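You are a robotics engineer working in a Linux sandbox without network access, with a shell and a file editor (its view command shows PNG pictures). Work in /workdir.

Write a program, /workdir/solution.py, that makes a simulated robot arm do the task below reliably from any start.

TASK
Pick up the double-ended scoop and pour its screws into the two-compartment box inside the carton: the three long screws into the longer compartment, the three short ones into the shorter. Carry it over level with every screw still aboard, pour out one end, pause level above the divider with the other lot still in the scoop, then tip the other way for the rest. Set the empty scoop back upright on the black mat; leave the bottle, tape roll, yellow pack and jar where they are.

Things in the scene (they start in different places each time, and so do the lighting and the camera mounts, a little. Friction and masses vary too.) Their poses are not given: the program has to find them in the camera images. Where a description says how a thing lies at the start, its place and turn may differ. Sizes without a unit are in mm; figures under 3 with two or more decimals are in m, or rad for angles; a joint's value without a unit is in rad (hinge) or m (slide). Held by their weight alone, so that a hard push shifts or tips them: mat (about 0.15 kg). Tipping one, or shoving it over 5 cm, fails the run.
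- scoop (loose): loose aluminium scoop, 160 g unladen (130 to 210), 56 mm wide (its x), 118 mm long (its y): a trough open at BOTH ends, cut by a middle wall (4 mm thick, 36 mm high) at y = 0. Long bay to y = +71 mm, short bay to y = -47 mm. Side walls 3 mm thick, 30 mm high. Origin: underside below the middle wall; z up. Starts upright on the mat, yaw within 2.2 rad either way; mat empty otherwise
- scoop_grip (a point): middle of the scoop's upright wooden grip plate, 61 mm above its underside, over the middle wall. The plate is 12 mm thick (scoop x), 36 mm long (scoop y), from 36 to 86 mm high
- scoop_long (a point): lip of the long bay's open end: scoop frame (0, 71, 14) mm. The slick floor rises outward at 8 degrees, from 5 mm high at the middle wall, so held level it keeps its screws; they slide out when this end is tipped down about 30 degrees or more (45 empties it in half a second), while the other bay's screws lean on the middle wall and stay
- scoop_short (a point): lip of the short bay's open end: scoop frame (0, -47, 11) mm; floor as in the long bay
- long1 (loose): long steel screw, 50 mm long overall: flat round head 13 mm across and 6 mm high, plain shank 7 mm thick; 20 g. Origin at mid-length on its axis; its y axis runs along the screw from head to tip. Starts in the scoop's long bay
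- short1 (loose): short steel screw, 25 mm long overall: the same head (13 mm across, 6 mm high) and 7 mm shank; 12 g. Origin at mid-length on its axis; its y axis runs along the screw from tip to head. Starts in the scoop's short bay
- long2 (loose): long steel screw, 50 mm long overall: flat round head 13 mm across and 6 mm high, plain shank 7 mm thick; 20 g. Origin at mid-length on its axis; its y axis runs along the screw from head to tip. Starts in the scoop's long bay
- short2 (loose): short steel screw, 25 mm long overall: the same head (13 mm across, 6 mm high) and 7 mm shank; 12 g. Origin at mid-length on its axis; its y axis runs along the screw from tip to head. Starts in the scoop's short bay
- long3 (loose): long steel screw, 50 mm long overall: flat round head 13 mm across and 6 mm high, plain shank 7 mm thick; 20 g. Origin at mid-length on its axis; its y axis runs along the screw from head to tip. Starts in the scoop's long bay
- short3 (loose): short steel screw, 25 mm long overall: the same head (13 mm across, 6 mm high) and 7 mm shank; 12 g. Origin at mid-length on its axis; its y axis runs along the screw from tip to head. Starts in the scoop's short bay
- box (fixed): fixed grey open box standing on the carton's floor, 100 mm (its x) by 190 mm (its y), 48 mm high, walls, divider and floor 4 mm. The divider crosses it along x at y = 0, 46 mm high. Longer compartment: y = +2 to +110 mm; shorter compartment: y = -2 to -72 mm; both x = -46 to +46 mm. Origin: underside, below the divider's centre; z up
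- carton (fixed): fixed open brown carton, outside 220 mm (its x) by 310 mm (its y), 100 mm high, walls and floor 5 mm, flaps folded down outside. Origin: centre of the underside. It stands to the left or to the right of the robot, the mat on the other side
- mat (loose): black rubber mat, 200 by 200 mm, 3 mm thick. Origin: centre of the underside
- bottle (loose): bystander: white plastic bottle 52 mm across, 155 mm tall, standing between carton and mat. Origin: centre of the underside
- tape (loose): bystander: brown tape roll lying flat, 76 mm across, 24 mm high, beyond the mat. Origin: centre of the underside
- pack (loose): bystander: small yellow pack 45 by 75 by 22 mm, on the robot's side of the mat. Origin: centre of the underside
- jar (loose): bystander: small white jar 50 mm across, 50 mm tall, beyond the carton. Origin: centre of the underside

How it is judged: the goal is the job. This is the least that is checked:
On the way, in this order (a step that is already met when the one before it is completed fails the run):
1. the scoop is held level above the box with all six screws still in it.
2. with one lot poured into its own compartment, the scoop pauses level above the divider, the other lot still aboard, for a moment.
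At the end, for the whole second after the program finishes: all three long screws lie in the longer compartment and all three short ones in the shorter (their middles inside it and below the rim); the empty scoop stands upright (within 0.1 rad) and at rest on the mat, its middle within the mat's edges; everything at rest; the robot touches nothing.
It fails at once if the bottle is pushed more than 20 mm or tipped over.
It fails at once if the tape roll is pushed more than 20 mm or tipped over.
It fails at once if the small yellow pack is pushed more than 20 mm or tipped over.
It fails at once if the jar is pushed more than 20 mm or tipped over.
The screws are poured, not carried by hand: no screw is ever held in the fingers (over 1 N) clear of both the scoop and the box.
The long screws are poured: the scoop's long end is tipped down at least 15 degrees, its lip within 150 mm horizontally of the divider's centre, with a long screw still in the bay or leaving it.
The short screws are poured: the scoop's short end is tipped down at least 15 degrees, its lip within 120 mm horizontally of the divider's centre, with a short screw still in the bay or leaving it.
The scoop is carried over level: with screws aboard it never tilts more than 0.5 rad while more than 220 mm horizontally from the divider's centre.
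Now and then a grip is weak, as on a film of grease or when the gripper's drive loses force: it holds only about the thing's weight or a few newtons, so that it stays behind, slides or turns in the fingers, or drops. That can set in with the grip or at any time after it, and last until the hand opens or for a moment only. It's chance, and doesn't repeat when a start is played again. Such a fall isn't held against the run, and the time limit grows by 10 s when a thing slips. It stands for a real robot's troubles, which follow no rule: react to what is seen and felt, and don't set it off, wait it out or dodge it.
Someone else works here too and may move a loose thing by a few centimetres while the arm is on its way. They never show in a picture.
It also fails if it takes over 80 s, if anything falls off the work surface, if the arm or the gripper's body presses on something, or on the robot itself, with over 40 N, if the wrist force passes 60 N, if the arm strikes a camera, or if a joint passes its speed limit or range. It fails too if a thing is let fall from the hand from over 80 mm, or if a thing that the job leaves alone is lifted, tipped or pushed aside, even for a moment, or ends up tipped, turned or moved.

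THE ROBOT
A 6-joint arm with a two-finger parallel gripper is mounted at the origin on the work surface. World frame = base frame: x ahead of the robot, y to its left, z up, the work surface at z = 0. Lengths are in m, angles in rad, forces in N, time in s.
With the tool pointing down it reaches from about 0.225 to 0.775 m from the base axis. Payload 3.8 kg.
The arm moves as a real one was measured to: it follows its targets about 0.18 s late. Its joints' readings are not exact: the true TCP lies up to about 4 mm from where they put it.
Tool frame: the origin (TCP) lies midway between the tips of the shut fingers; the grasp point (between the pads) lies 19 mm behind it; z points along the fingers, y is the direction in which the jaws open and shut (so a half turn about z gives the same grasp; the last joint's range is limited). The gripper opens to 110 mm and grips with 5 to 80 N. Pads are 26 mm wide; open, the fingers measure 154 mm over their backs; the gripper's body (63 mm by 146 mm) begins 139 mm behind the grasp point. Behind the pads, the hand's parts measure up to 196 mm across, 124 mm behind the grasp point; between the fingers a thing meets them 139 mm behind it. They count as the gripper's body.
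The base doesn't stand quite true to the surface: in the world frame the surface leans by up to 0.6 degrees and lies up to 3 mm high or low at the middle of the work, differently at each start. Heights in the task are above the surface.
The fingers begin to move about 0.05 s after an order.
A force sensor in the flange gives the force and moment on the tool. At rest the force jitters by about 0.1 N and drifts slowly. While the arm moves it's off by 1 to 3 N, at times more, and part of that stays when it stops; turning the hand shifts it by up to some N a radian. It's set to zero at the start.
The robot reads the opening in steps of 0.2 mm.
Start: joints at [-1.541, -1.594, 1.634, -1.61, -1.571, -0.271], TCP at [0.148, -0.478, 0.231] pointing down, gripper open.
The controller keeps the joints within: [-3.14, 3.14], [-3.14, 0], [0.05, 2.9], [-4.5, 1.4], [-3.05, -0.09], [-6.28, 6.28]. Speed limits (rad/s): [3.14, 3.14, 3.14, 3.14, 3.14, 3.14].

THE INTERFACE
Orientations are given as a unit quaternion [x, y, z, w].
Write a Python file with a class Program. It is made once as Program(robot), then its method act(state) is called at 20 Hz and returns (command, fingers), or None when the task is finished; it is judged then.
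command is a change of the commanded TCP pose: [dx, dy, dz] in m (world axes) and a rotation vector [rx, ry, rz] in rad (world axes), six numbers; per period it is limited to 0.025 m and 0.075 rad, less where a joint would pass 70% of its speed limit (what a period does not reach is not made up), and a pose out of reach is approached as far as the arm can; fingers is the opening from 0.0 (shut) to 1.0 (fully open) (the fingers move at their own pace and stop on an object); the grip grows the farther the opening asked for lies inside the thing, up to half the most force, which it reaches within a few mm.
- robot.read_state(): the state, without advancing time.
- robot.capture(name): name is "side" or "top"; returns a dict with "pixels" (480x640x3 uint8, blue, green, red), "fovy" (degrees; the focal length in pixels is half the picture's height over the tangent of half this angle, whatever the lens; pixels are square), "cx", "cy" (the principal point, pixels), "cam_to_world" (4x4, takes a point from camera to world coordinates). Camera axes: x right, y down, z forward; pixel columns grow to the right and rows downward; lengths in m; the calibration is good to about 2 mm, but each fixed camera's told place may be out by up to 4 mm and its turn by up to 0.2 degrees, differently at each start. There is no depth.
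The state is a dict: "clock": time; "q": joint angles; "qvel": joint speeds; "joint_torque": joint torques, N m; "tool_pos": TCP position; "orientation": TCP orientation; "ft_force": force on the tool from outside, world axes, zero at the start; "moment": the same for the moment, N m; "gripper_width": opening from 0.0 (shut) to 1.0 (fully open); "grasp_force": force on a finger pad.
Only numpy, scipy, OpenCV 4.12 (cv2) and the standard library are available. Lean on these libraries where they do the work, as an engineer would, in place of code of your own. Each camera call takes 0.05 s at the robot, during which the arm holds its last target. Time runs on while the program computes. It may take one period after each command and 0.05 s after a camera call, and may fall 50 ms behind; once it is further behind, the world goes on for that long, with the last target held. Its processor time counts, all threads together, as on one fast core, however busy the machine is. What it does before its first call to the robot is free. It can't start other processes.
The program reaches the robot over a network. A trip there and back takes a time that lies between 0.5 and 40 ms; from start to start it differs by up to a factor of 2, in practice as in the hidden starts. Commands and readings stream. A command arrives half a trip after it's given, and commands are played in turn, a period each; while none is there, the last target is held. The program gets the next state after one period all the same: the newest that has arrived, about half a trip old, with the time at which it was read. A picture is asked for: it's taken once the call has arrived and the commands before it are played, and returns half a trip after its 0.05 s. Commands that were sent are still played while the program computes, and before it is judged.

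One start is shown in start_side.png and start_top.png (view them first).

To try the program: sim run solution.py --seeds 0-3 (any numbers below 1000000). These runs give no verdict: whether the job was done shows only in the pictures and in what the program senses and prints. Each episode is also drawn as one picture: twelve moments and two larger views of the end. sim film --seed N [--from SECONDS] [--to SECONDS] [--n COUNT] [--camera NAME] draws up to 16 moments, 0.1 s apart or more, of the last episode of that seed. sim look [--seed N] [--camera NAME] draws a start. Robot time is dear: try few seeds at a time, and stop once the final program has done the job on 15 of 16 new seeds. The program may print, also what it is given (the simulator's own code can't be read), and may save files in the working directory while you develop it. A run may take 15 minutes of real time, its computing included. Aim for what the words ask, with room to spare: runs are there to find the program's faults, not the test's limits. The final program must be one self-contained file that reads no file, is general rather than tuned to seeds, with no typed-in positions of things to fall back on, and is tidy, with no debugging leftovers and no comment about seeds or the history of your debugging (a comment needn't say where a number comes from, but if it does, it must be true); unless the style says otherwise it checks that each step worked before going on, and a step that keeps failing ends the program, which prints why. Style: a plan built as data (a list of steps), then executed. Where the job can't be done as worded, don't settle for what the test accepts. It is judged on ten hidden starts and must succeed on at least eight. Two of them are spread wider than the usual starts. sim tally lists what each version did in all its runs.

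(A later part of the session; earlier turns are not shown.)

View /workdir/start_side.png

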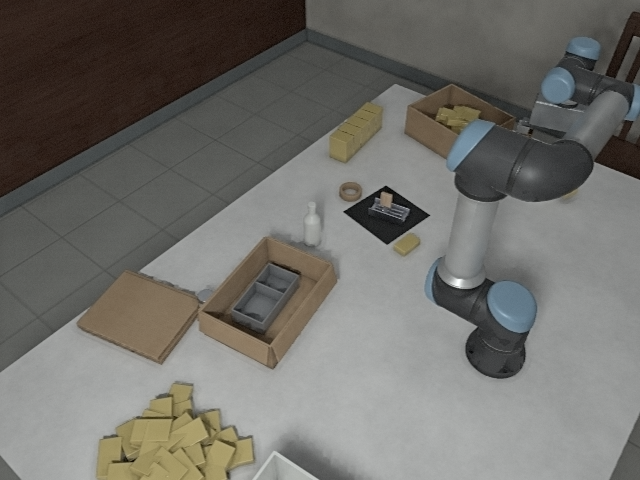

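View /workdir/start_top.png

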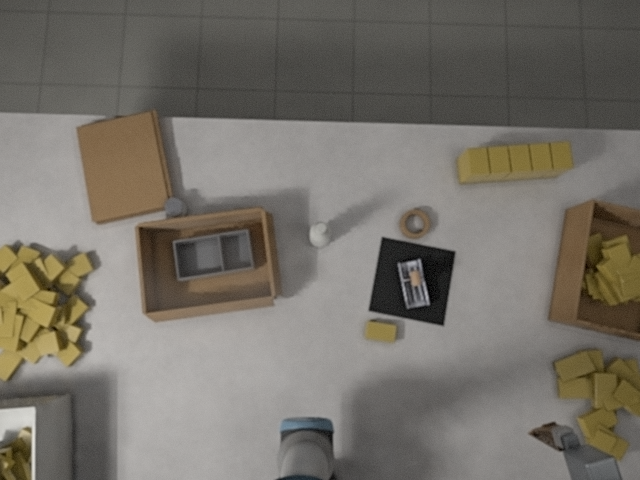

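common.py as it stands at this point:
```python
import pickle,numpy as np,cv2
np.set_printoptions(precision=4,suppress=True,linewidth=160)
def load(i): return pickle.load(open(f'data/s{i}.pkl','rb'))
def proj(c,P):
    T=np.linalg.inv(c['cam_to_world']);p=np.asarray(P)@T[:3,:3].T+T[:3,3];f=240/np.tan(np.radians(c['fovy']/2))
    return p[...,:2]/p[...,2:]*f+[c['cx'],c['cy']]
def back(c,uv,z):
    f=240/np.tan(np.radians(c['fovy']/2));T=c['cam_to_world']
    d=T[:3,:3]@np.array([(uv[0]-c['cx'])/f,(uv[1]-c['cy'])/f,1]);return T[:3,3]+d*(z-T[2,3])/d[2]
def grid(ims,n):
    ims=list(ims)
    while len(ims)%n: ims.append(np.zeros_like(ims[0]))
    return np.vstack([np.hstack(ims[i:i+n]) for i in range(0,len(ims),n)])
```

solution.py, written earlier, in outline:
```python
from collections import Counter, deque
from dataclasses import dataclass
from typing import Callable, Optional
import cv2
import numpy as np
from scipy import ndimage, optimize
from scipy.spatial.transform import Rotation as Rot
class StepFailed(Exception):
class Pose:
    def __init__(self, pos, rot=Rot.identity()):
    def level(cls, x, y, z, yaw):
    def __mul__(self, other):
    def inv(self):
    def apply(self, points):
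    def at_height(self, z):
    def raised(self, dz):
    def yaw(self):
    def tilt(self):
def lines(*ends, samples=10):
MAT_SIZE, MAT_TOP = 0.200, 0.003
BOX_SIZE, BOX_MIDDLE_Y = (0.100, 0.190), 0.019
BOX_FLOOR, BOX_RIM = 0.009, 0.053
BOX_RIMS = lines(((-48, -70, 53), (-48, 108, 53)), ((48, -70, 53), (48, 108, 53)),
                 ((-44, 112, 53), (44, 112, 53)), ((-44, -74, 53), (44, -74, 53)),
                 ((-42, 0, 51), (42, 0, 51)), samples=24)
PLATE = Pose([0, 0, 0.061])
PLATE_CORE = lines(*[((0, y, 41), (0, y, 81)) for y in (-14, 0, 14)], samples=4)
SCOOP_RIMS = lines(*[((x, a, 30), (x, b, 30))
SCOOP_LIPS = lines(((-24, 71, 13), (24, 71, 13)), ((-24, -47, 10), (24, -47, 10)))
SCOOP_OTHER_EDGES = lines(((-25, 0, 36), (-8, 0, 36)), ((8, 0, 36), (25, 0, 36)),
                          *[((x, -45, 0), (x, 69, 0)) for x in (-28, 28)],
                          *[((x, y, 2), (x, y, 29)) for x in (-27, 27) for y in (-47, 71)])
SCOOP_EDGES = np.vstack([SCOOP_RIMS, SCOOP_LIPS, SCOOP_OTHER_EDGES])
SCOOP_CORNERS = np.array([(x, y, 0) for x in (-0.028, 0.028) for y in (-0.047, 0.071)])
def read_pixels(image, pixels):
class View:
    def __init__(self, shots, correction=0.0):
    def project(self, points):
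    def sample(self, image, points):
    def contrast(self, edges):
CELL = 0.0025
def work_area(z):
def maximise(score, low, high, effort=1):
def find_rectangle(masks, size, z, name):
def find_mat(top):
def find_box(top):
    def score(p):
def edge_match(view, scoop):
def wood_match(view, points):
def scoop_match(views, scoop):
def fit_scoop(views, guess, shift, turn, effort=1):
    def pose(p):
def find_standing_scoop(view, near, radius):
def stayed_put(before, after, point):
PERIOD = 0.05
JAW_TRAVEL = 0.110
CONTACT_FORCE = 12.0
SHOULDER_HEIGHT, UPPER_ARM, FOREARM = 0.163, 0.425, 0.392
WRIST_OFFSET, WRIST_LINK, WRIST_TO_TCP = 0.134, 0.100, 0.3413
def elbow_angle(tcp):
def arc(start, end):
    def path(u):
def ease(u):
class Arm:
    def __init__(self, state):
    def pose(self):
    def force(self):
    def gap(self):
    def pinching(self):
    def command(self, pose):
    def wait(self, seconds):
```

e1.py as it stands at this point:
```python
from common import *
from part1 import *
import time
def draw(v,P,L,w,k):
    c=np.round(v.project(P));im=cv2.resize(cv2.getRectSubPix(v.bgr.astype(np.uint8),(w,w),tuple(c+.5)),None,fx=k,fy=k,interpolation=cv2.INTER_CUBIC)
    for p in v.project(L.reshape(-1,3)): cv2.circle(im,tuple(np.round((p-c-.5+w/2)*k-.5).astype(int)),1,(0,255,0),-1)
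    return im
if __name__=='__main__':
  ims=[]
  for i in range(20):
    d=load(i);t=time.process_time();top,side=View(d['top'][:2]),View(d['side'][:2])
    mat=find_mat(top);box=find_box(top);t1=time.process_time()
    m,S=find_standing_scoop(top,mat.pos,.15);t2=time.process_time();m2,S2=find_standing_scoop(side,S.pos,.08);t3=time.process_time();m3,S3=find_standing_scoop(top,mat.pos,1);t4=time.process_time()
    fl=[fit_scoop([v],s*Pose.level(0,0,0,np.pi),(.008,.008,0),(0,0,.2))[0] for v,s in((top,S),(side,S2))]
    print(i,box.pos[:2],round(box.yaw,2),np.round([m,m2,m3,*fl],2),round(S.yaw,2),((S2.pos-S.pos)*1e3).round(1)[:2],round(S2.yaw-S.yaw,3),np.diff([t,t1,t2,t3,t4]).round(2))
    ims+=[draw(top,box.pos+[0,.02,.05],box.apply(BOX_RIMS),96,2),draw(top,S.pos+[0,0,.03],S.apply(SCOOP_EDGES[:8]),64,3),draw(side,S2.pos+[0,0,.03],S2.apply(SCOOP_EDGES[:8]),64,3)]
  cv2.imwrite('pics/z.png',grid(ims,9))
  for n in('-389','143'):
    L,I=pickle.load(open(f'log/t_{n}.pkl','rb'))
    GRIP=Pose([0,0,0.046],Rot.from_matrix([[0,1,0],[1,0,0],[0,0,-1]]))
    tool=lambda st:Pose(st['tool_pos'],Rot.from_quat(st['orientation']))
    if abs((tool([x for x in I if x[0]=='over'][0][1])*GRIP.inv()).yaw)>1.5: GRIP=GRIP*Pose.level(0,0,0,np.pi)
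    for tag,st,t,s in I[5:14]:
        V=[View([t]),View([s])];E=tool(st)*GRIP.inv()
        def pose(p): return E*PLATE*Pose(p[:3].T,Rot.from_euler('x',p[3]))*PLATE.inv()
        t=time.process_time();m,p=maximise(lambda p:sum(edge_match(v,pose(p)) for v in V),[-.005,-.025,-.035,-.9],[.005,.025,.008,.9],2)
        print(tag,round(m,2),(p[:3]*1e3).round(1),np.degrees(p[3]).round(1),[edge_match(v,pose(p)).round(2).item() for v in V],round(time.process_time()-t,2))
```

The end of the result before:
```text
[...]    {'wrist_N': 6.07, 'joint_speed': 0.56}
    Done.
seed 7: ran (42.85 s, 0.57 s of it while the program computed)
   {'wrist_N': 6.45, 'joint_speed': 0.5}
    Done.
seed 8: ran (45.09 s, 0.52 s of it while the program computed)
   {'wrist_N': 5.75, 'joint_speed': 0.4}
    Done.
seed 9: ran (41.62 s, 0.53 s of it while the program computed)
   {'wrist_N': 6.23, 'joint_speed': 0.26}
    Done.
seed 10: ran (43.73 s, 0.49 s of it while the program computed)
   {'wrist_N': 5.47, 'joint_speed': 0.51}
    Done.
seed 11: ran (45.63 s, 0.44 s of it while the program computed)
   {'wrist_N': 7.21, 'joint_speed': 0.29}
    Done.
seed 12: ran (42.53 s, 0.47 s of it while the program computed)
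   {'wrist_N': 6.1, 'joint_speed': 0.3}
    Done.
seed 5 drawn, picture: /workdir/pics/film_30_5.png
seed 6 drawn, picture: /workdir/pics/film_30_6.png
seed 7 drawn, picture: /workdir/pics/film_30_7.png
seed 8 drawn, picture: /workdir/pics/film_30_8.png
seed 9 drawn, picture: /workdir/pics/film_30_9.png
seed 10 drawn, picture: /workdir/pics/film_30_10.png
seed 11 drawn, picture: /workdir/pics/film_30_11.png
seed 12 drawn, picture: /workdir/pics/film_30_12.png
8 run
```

```bash
cd /workdir; cat > ends.py <<'E'
from common import *
from solution import *
import sys,itertools
def looks(n):
    L,I=pickle.load(open(f'log/{n}.pkl','rb'));o=[]
    for _,g in itertools.groupby(I,key=lambda x:(x[0],x[1]['clock'])):
        g=list(g);o.append((g[0][0],g[0][1],[View([x[3] for x in g if x[2]==c]) for c in('top','side')],g[0][4] and Pose(*g[0][4])))
    return L,o
def crop(v,P,w,size,t='',gain=1):
    im=cv2.resize(cv2.getRectSubPix(np.clip(v.bgr*gain,0,255).astype(np.uint8),(w,w),tuple(np.round(v.project(P))+.5)),(size,size),interpolation=cv2.INTER_CUBIC);cv2.putText(im,t,(3,15),0,.5,(0,255,0));return im
if __name__=='__main__':
  ims=[]
  for n in sys.argv[1:]:
    L,o=looks(n);t0=o[0][2][0];box,mat=find_box(t0),find_mat(t0);t,s=o[-1][2]
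    c=[l for l in L if l['tag'].split(' ')[0] in('lift','carry','hold','pour','pause')]
    print(n,'grip N',np.round(np.percentile([l['grasp_force'] for l in c],[0,100]),1),'gap',np.round(np.percentile([l['gripper_width']*110 for l in c],[0,100]),1),'elbow',round(min(l['q'][2] for l in L),2),'q6',round(max(abs(l['q'][5]) for l in L),2))
    ims+=[crop(t,box.apply([0,.02,.03]),90,400,n,1.7),np.vstack([crop(t,mat.pos,90,200),crop(s,mat.pos+[0,0,.02],80,200)])]
  cv2.imwrite('pics/e.png',grid([np.hstack(ims[i:i+2]) for i in range(0,len(ims),2)],3))
E
python3 ends.py r{5..12}; python3 - <<'E'
from ends import *
ims=[]
for i in range(5,13):
    L,o=looks(f'r{i}')
    for tag,st,V,g in o:
        if tag in('hold','pause','pause2','set down'): ims+=[crop(v,st['tool_pos']-[0,0,.02],76,236,f'{i} {tag}',1.3) for v in V]
print([(k,round(len(list(g))*.05,1)) for k,g in itertools.groupby(L,key=lambda l:l['tag'])])
cv2.imwrite('pics/z.png',grid(ims,8))
E
```

View /workdir/pics/e.png

View /workdir/pics/z.png

```text
r5 grip N [40. 40.] gap [10. 10.] elbow 1.0 q6 2.21
r6 grip N [40. 40.] gap [10. 10.] elbow 0.96 q6 2.64
r7 grip N [40. 40.] gap [10. 10.] elbow 1.25 q6 2.57
r8 grip N [40. 40.] gap [10. 10.] elbow 0.56 q6 2.7
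r9 grip N [40. 40.] gap [10. 10.] elbow 1.09 q6 2.24
r10 grip N [40. 40.] gap [10. 10.] elbow 0.9 q6 2.67
r11 grip N [40. 40.] gap [10. 10.] elbow 1.44 q6 2.16
r12 grip N [40. 40.] gap [10. 10.] elbow 1.09 q6 2.19
[('survey', 0.1), ('approach', 4.9), ('grasp', 3.2), ('lift', 0.9), ('carry', 4.2), ('hold', 0.8), ('pour long', 5.3), ('pause', 0.8), ('pour short', 5.3), ('pause2', 0.8), ('set down', 9.1), ('park', 3.5), ('inspect', 0.1), ('', 0.1)]
```

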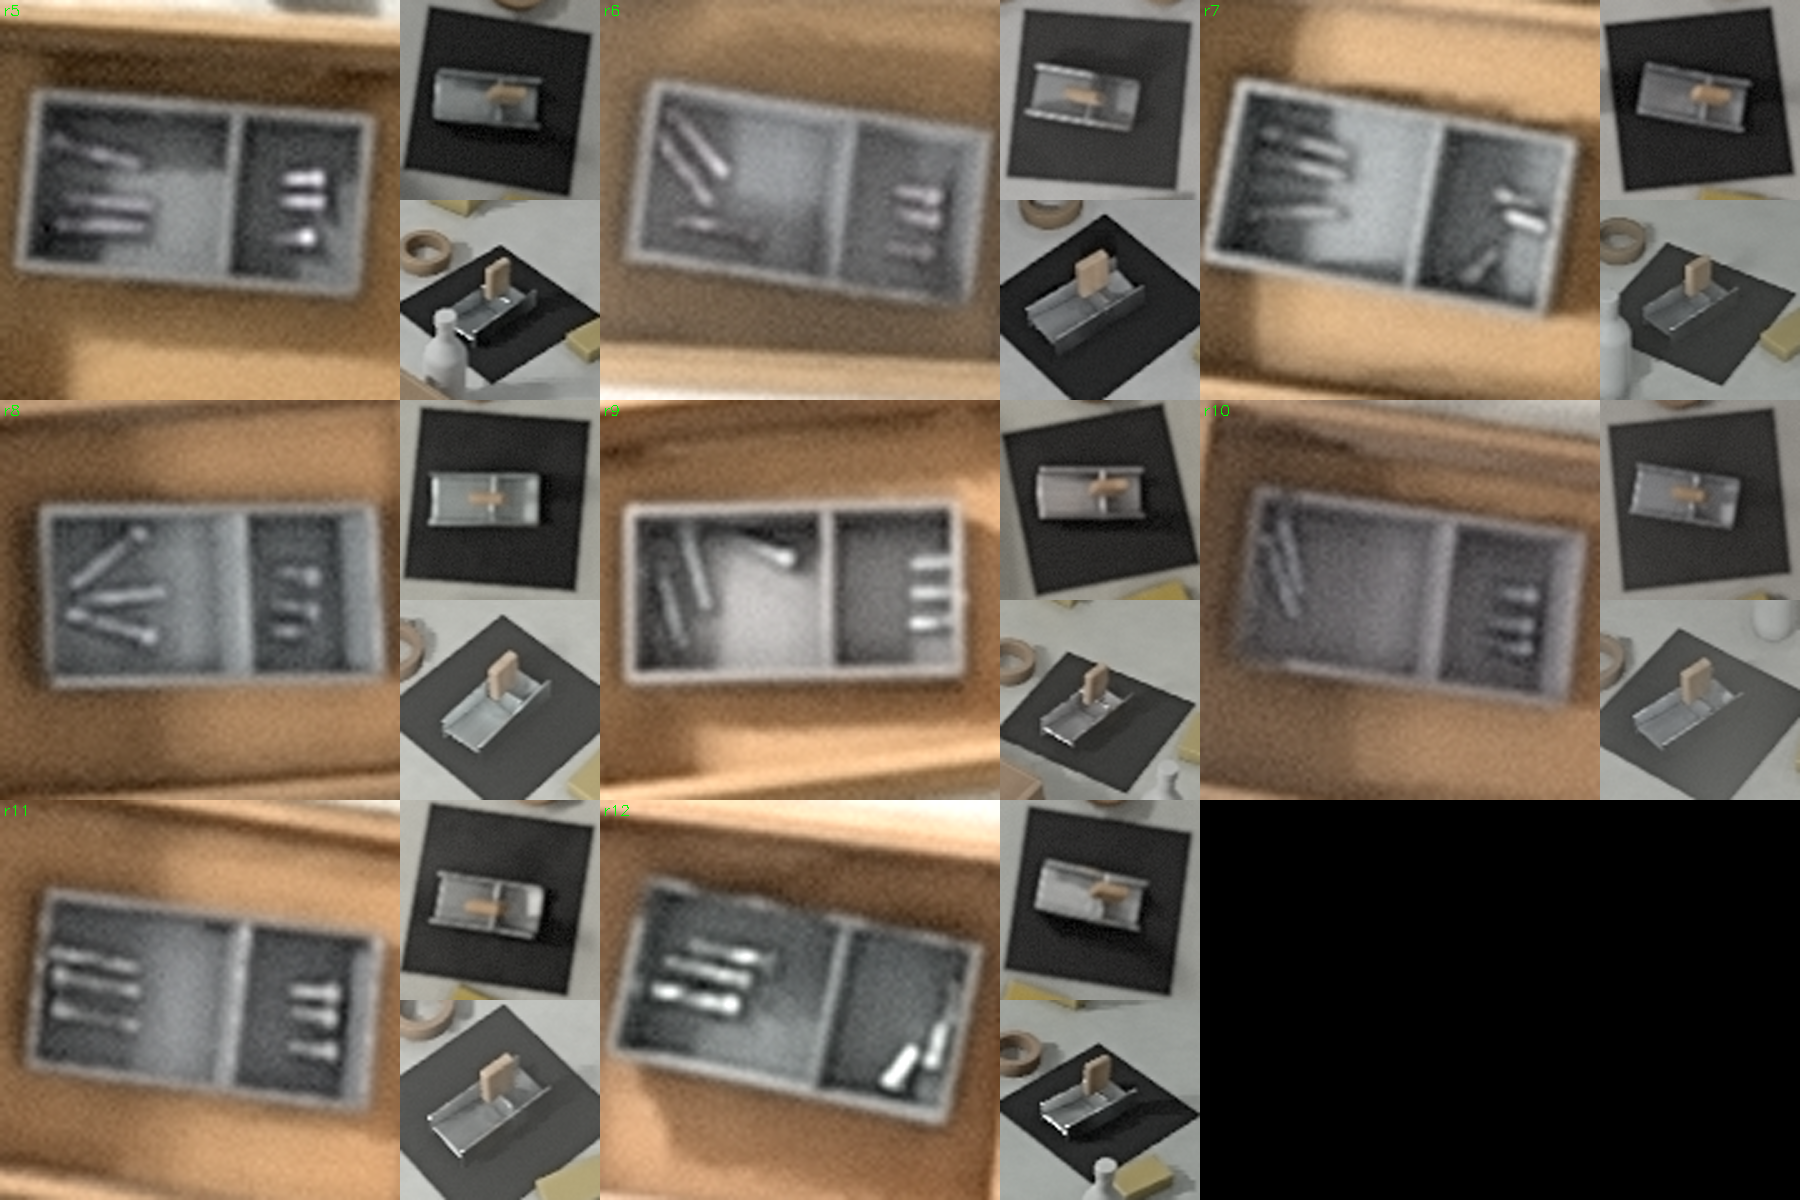

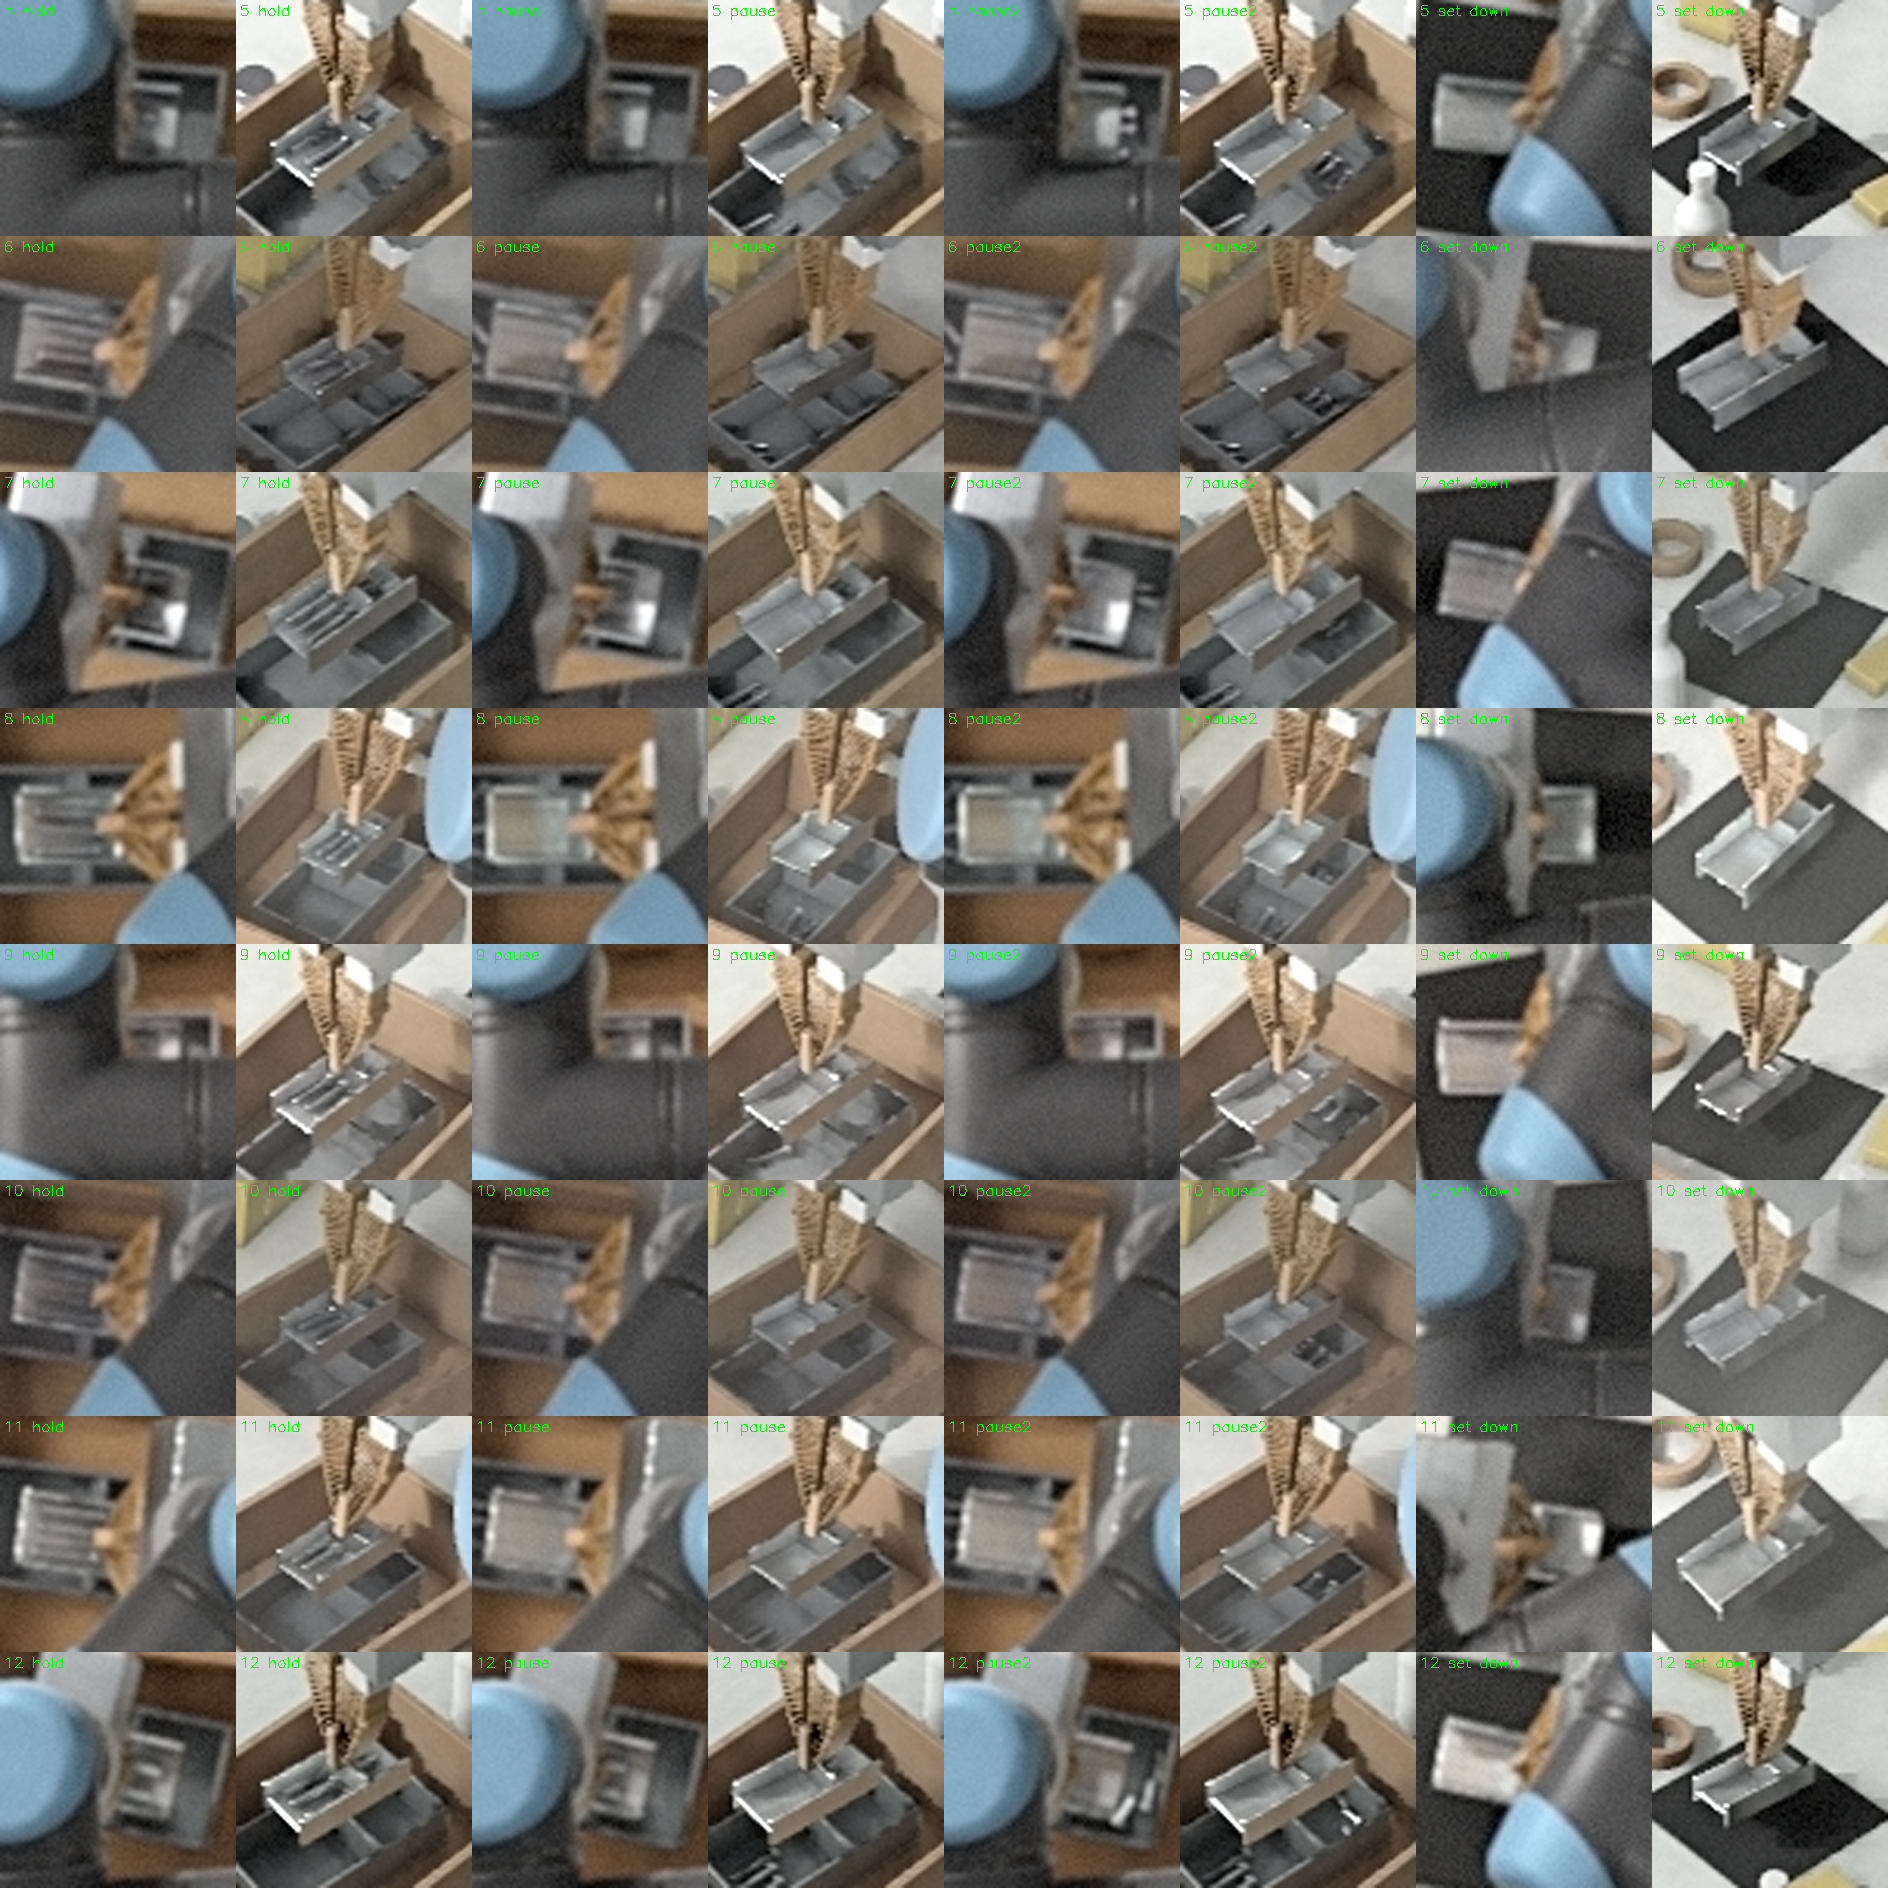

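```bash
cd /workdir; cat > e2.py <<'E'
from ends import *
import time
ims=[]
for n in('r10','r12'):
    L,o=looks(n);box=find_box(o[0][2][0])
    for k in(0,-1): ims+=[crop(v,box.apply([0,.02,.03]),84,460,n,1.8) for v in o[k][2]]
cv2.imwrite('pics/z.png',grid(ims,4))
def sharp(v): v.light=np.log(v.bgr.mean(2)+15)
def held(V,B,E):
    def pose(p): return E*PLATE*Pose(p[:3].T,Rot.from_euler('x',p[3]))*PLATE.inv()
    def sc(p):
        e=pose(p).apply(SCOOP_EDGES);t=0
        for v,b in zip(V,B):
            l,s,n=v.contrast(e);l0,s0,_=b.contrast(e)
            t=t+np.average(np.maximum(np.maximum(l-np.maximum(l0,0),s-s0),0),axis=-1,weights=np.minimum(n,20))
        return t
    g=maximise(sc,[-.005,-.025,-.035,-.9],[.005,.025,.008,.9],2)
    near=lambda c:maximise(sc,np.add(c,[-.005,-.012,-.012,-.15]),np.add(c,[.005,.012,.008,.15]))[0]
    n=near([0,0,0,0]);m=max(n,g[0])
    return g[1]*[1e3,1e3,1e3,57.3],m,n/m,[round(near(c)/m,2).item() for c in([0,0,0,.4],[0,0,0,-.4],[0,0,.025,0],[0,.025,0,0])]
for i in range(5,13):
    L,o=looks(f'r{i}');B=o[0][2]
    for x in o:
        for v in x[2]: sharp(v)
    for tag,st,V,g in o:
        if tag in('lift','hold','pause','pause2','set down'):
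            p,m,r,w=held(V,B,Arm(st).pose*g.inv());print(i,'%-9s'%tag,p.round(0),round(m,2),round(r,2),w)
E
python3 e2.py
```

View /workdir/pics/z.png

```text
5 lift      [-2. -1. -6.  2.] 0.81 1.0 [0.62, 0.59, 0.57, 0.69]
5 hold      [ 4.  2. -8. -0.] 0.81 1.0 [0.77, 0.66, 0.74, 0.87]
5 pause     [ 4.  4. -7. -1.] 0.76 1.0 [0.8, 0.71, 0.73, 0.86]
5 pause2    [  4.  -0. -14.   6.] 0.8 1.0 [0.74, 0.71, 0.75, 0.83]
5 set down  [-4.  8.  0.  2.] 1.04 1.0 [0.84, 0.64, 0.7, 0.86]
6 lift      [ -5.  20. -34. -50.] 0.56 0.86 [0.79, 0.9, 0.92, 0.86]
6 hold      [-3.  3.  8.  0.] 0.82 1.0 [0.77, 0.74, 0.94, 0.82]
6 pause     [-3.  3.  8.  5.] 0.71 1.0 [0.9, 0.76, 0.97, 0.83]
6 pause2    [-3.  5.  7.  3.] 0.73 1.0 [0.89, 0.77, 0.96, 0.88]
6 set down  [ 3. -3. -1.  3.] 0.82 1.0 [0.76, 0.71, 0.97, 0.72]
7 lift      [ 5. -2.  0. -2.] 0.56 1.0 [0.59, 0.82, 0.71, 0.74]
7 hold      [-5.  4.  5. -0.] 0.75 1.0 [0.74, 0.84, 0.77, 0.76]
7 pause     [-4. -0.  5.  2.] 0.69 1.0 [0.8, 0.9, 0.79, 0.77]
7 pause2    [-3. -1.  3. -5.] 0.67 1.0 [0.74, 0.92, 0.66, 0.78]
7 set down  [-1. -2. -2.  4.] 0.75 1.0 [0.74, 0.82, 0.92, 0.92]
8 lift      [ 0. -2.  5. -1.] 0.76 1.0 [0.64, 0.62, 0.93, 0.53]
8 hold      [-1.  3.  2. -5.] 0.7 1.0 [0.92, 0.86, 0.92, 0.75]
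8 pause     [-1. -2. -3.  4.] 0.77 1.0 [0.92, 0.89, 0.88, 0.79]
8 pause2    [-1. -4. -3.  6.] 0.77 1.0 [0.9, 0.88, 0.89, 0.81]
8 set down  [-2. -4. -4. -1.] 0.91 1.0 [0.83, 0.92, 0.77, 0.74]
9 lift      [  4.   4. -16.  -1.] 0.6 0.94 [0.79, 0.7, 0.88, 0.77]
9 hold      [  3.   1. -14.   1.] 0.62 1.0 [0.61, 0.69, 0.68, 0.82]
9 pause     [  3.   3. -13.   1.] 0.57 1.0 [0.68, 0.75, 0.73, 0.9]
9 pause2    [  3.   4. -14.   1.] 0.54 0.98 [0.75, 0.74, 0.72, 0.91]
9 set down  [  5.  -3. -19.   5.] 0.84 0.91 [0.79, 0.82, 0.77, 0.85]
10 lift      [  1.   2. -11.   2.] 0.48 1.0 [0.7, 0.6, 0.69, 0.72]
10 hold      [-1.  1. -7.  3.] 0.79 1.0 [0.94, 0.81, 0.83, 0.83]
10 pause     [  0.  -3. -18.  14.] 0.77 0.98 [0.9, 0.8, 0.79, 0.82]
10 pause2    [ -0.  -3. -17.  12.] 0.79 0.95 [0.87, 0.82, 0.82, 0.84]
10 set down  [ -0.  -1. -13.   5.] 0.72 0.99 [0.71, 0.74, 0.69, 0.82]
11 lift      [-1. -3. -2. 12.] 0.74 0.94 [0.95, 0.84, 0.87, 0.73]
11 hold      [-4.  5.  5. -0.] 0.84 1.0 [0.83, 0.78, 0.84, 0.9]
11 pause     [-5.  9.  6. -4.] 0.69 1.0 [0.95, 0.87, 0.99, 0.94]
11 pause2    [-5.  6.  6. -2.] 0.71 1.0 [0.84, 0.84, 0.92, 0.89]
11 set down  [-1. -3.  0.  2.] 0.8 1.0 [0.8, 0.75, 0.89, 0.76]
12 lift      [-3. 12.  8.  1.] 0.88 1.0 [0.68, 0.57, 0.94, 1.0]
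12 hold      [-1.  4.  4.  2.] 0.89 1.0 [0.77, 0.74, 0.84, 0.81]
12 pause     [-1.  3.  3.  2.] 0.85 1.0 [0.76, 0.69, 0.85, 0.8]
12 pause2    [-1.  4.  4.  2.] 0.79 1.0 [0.79, 0.73, 0.84, 0.85]
12 set down  [ 3. -0. -3.  3.] 0.99 1.0 [0.79, 0.64, 0.85, 0.9]
```

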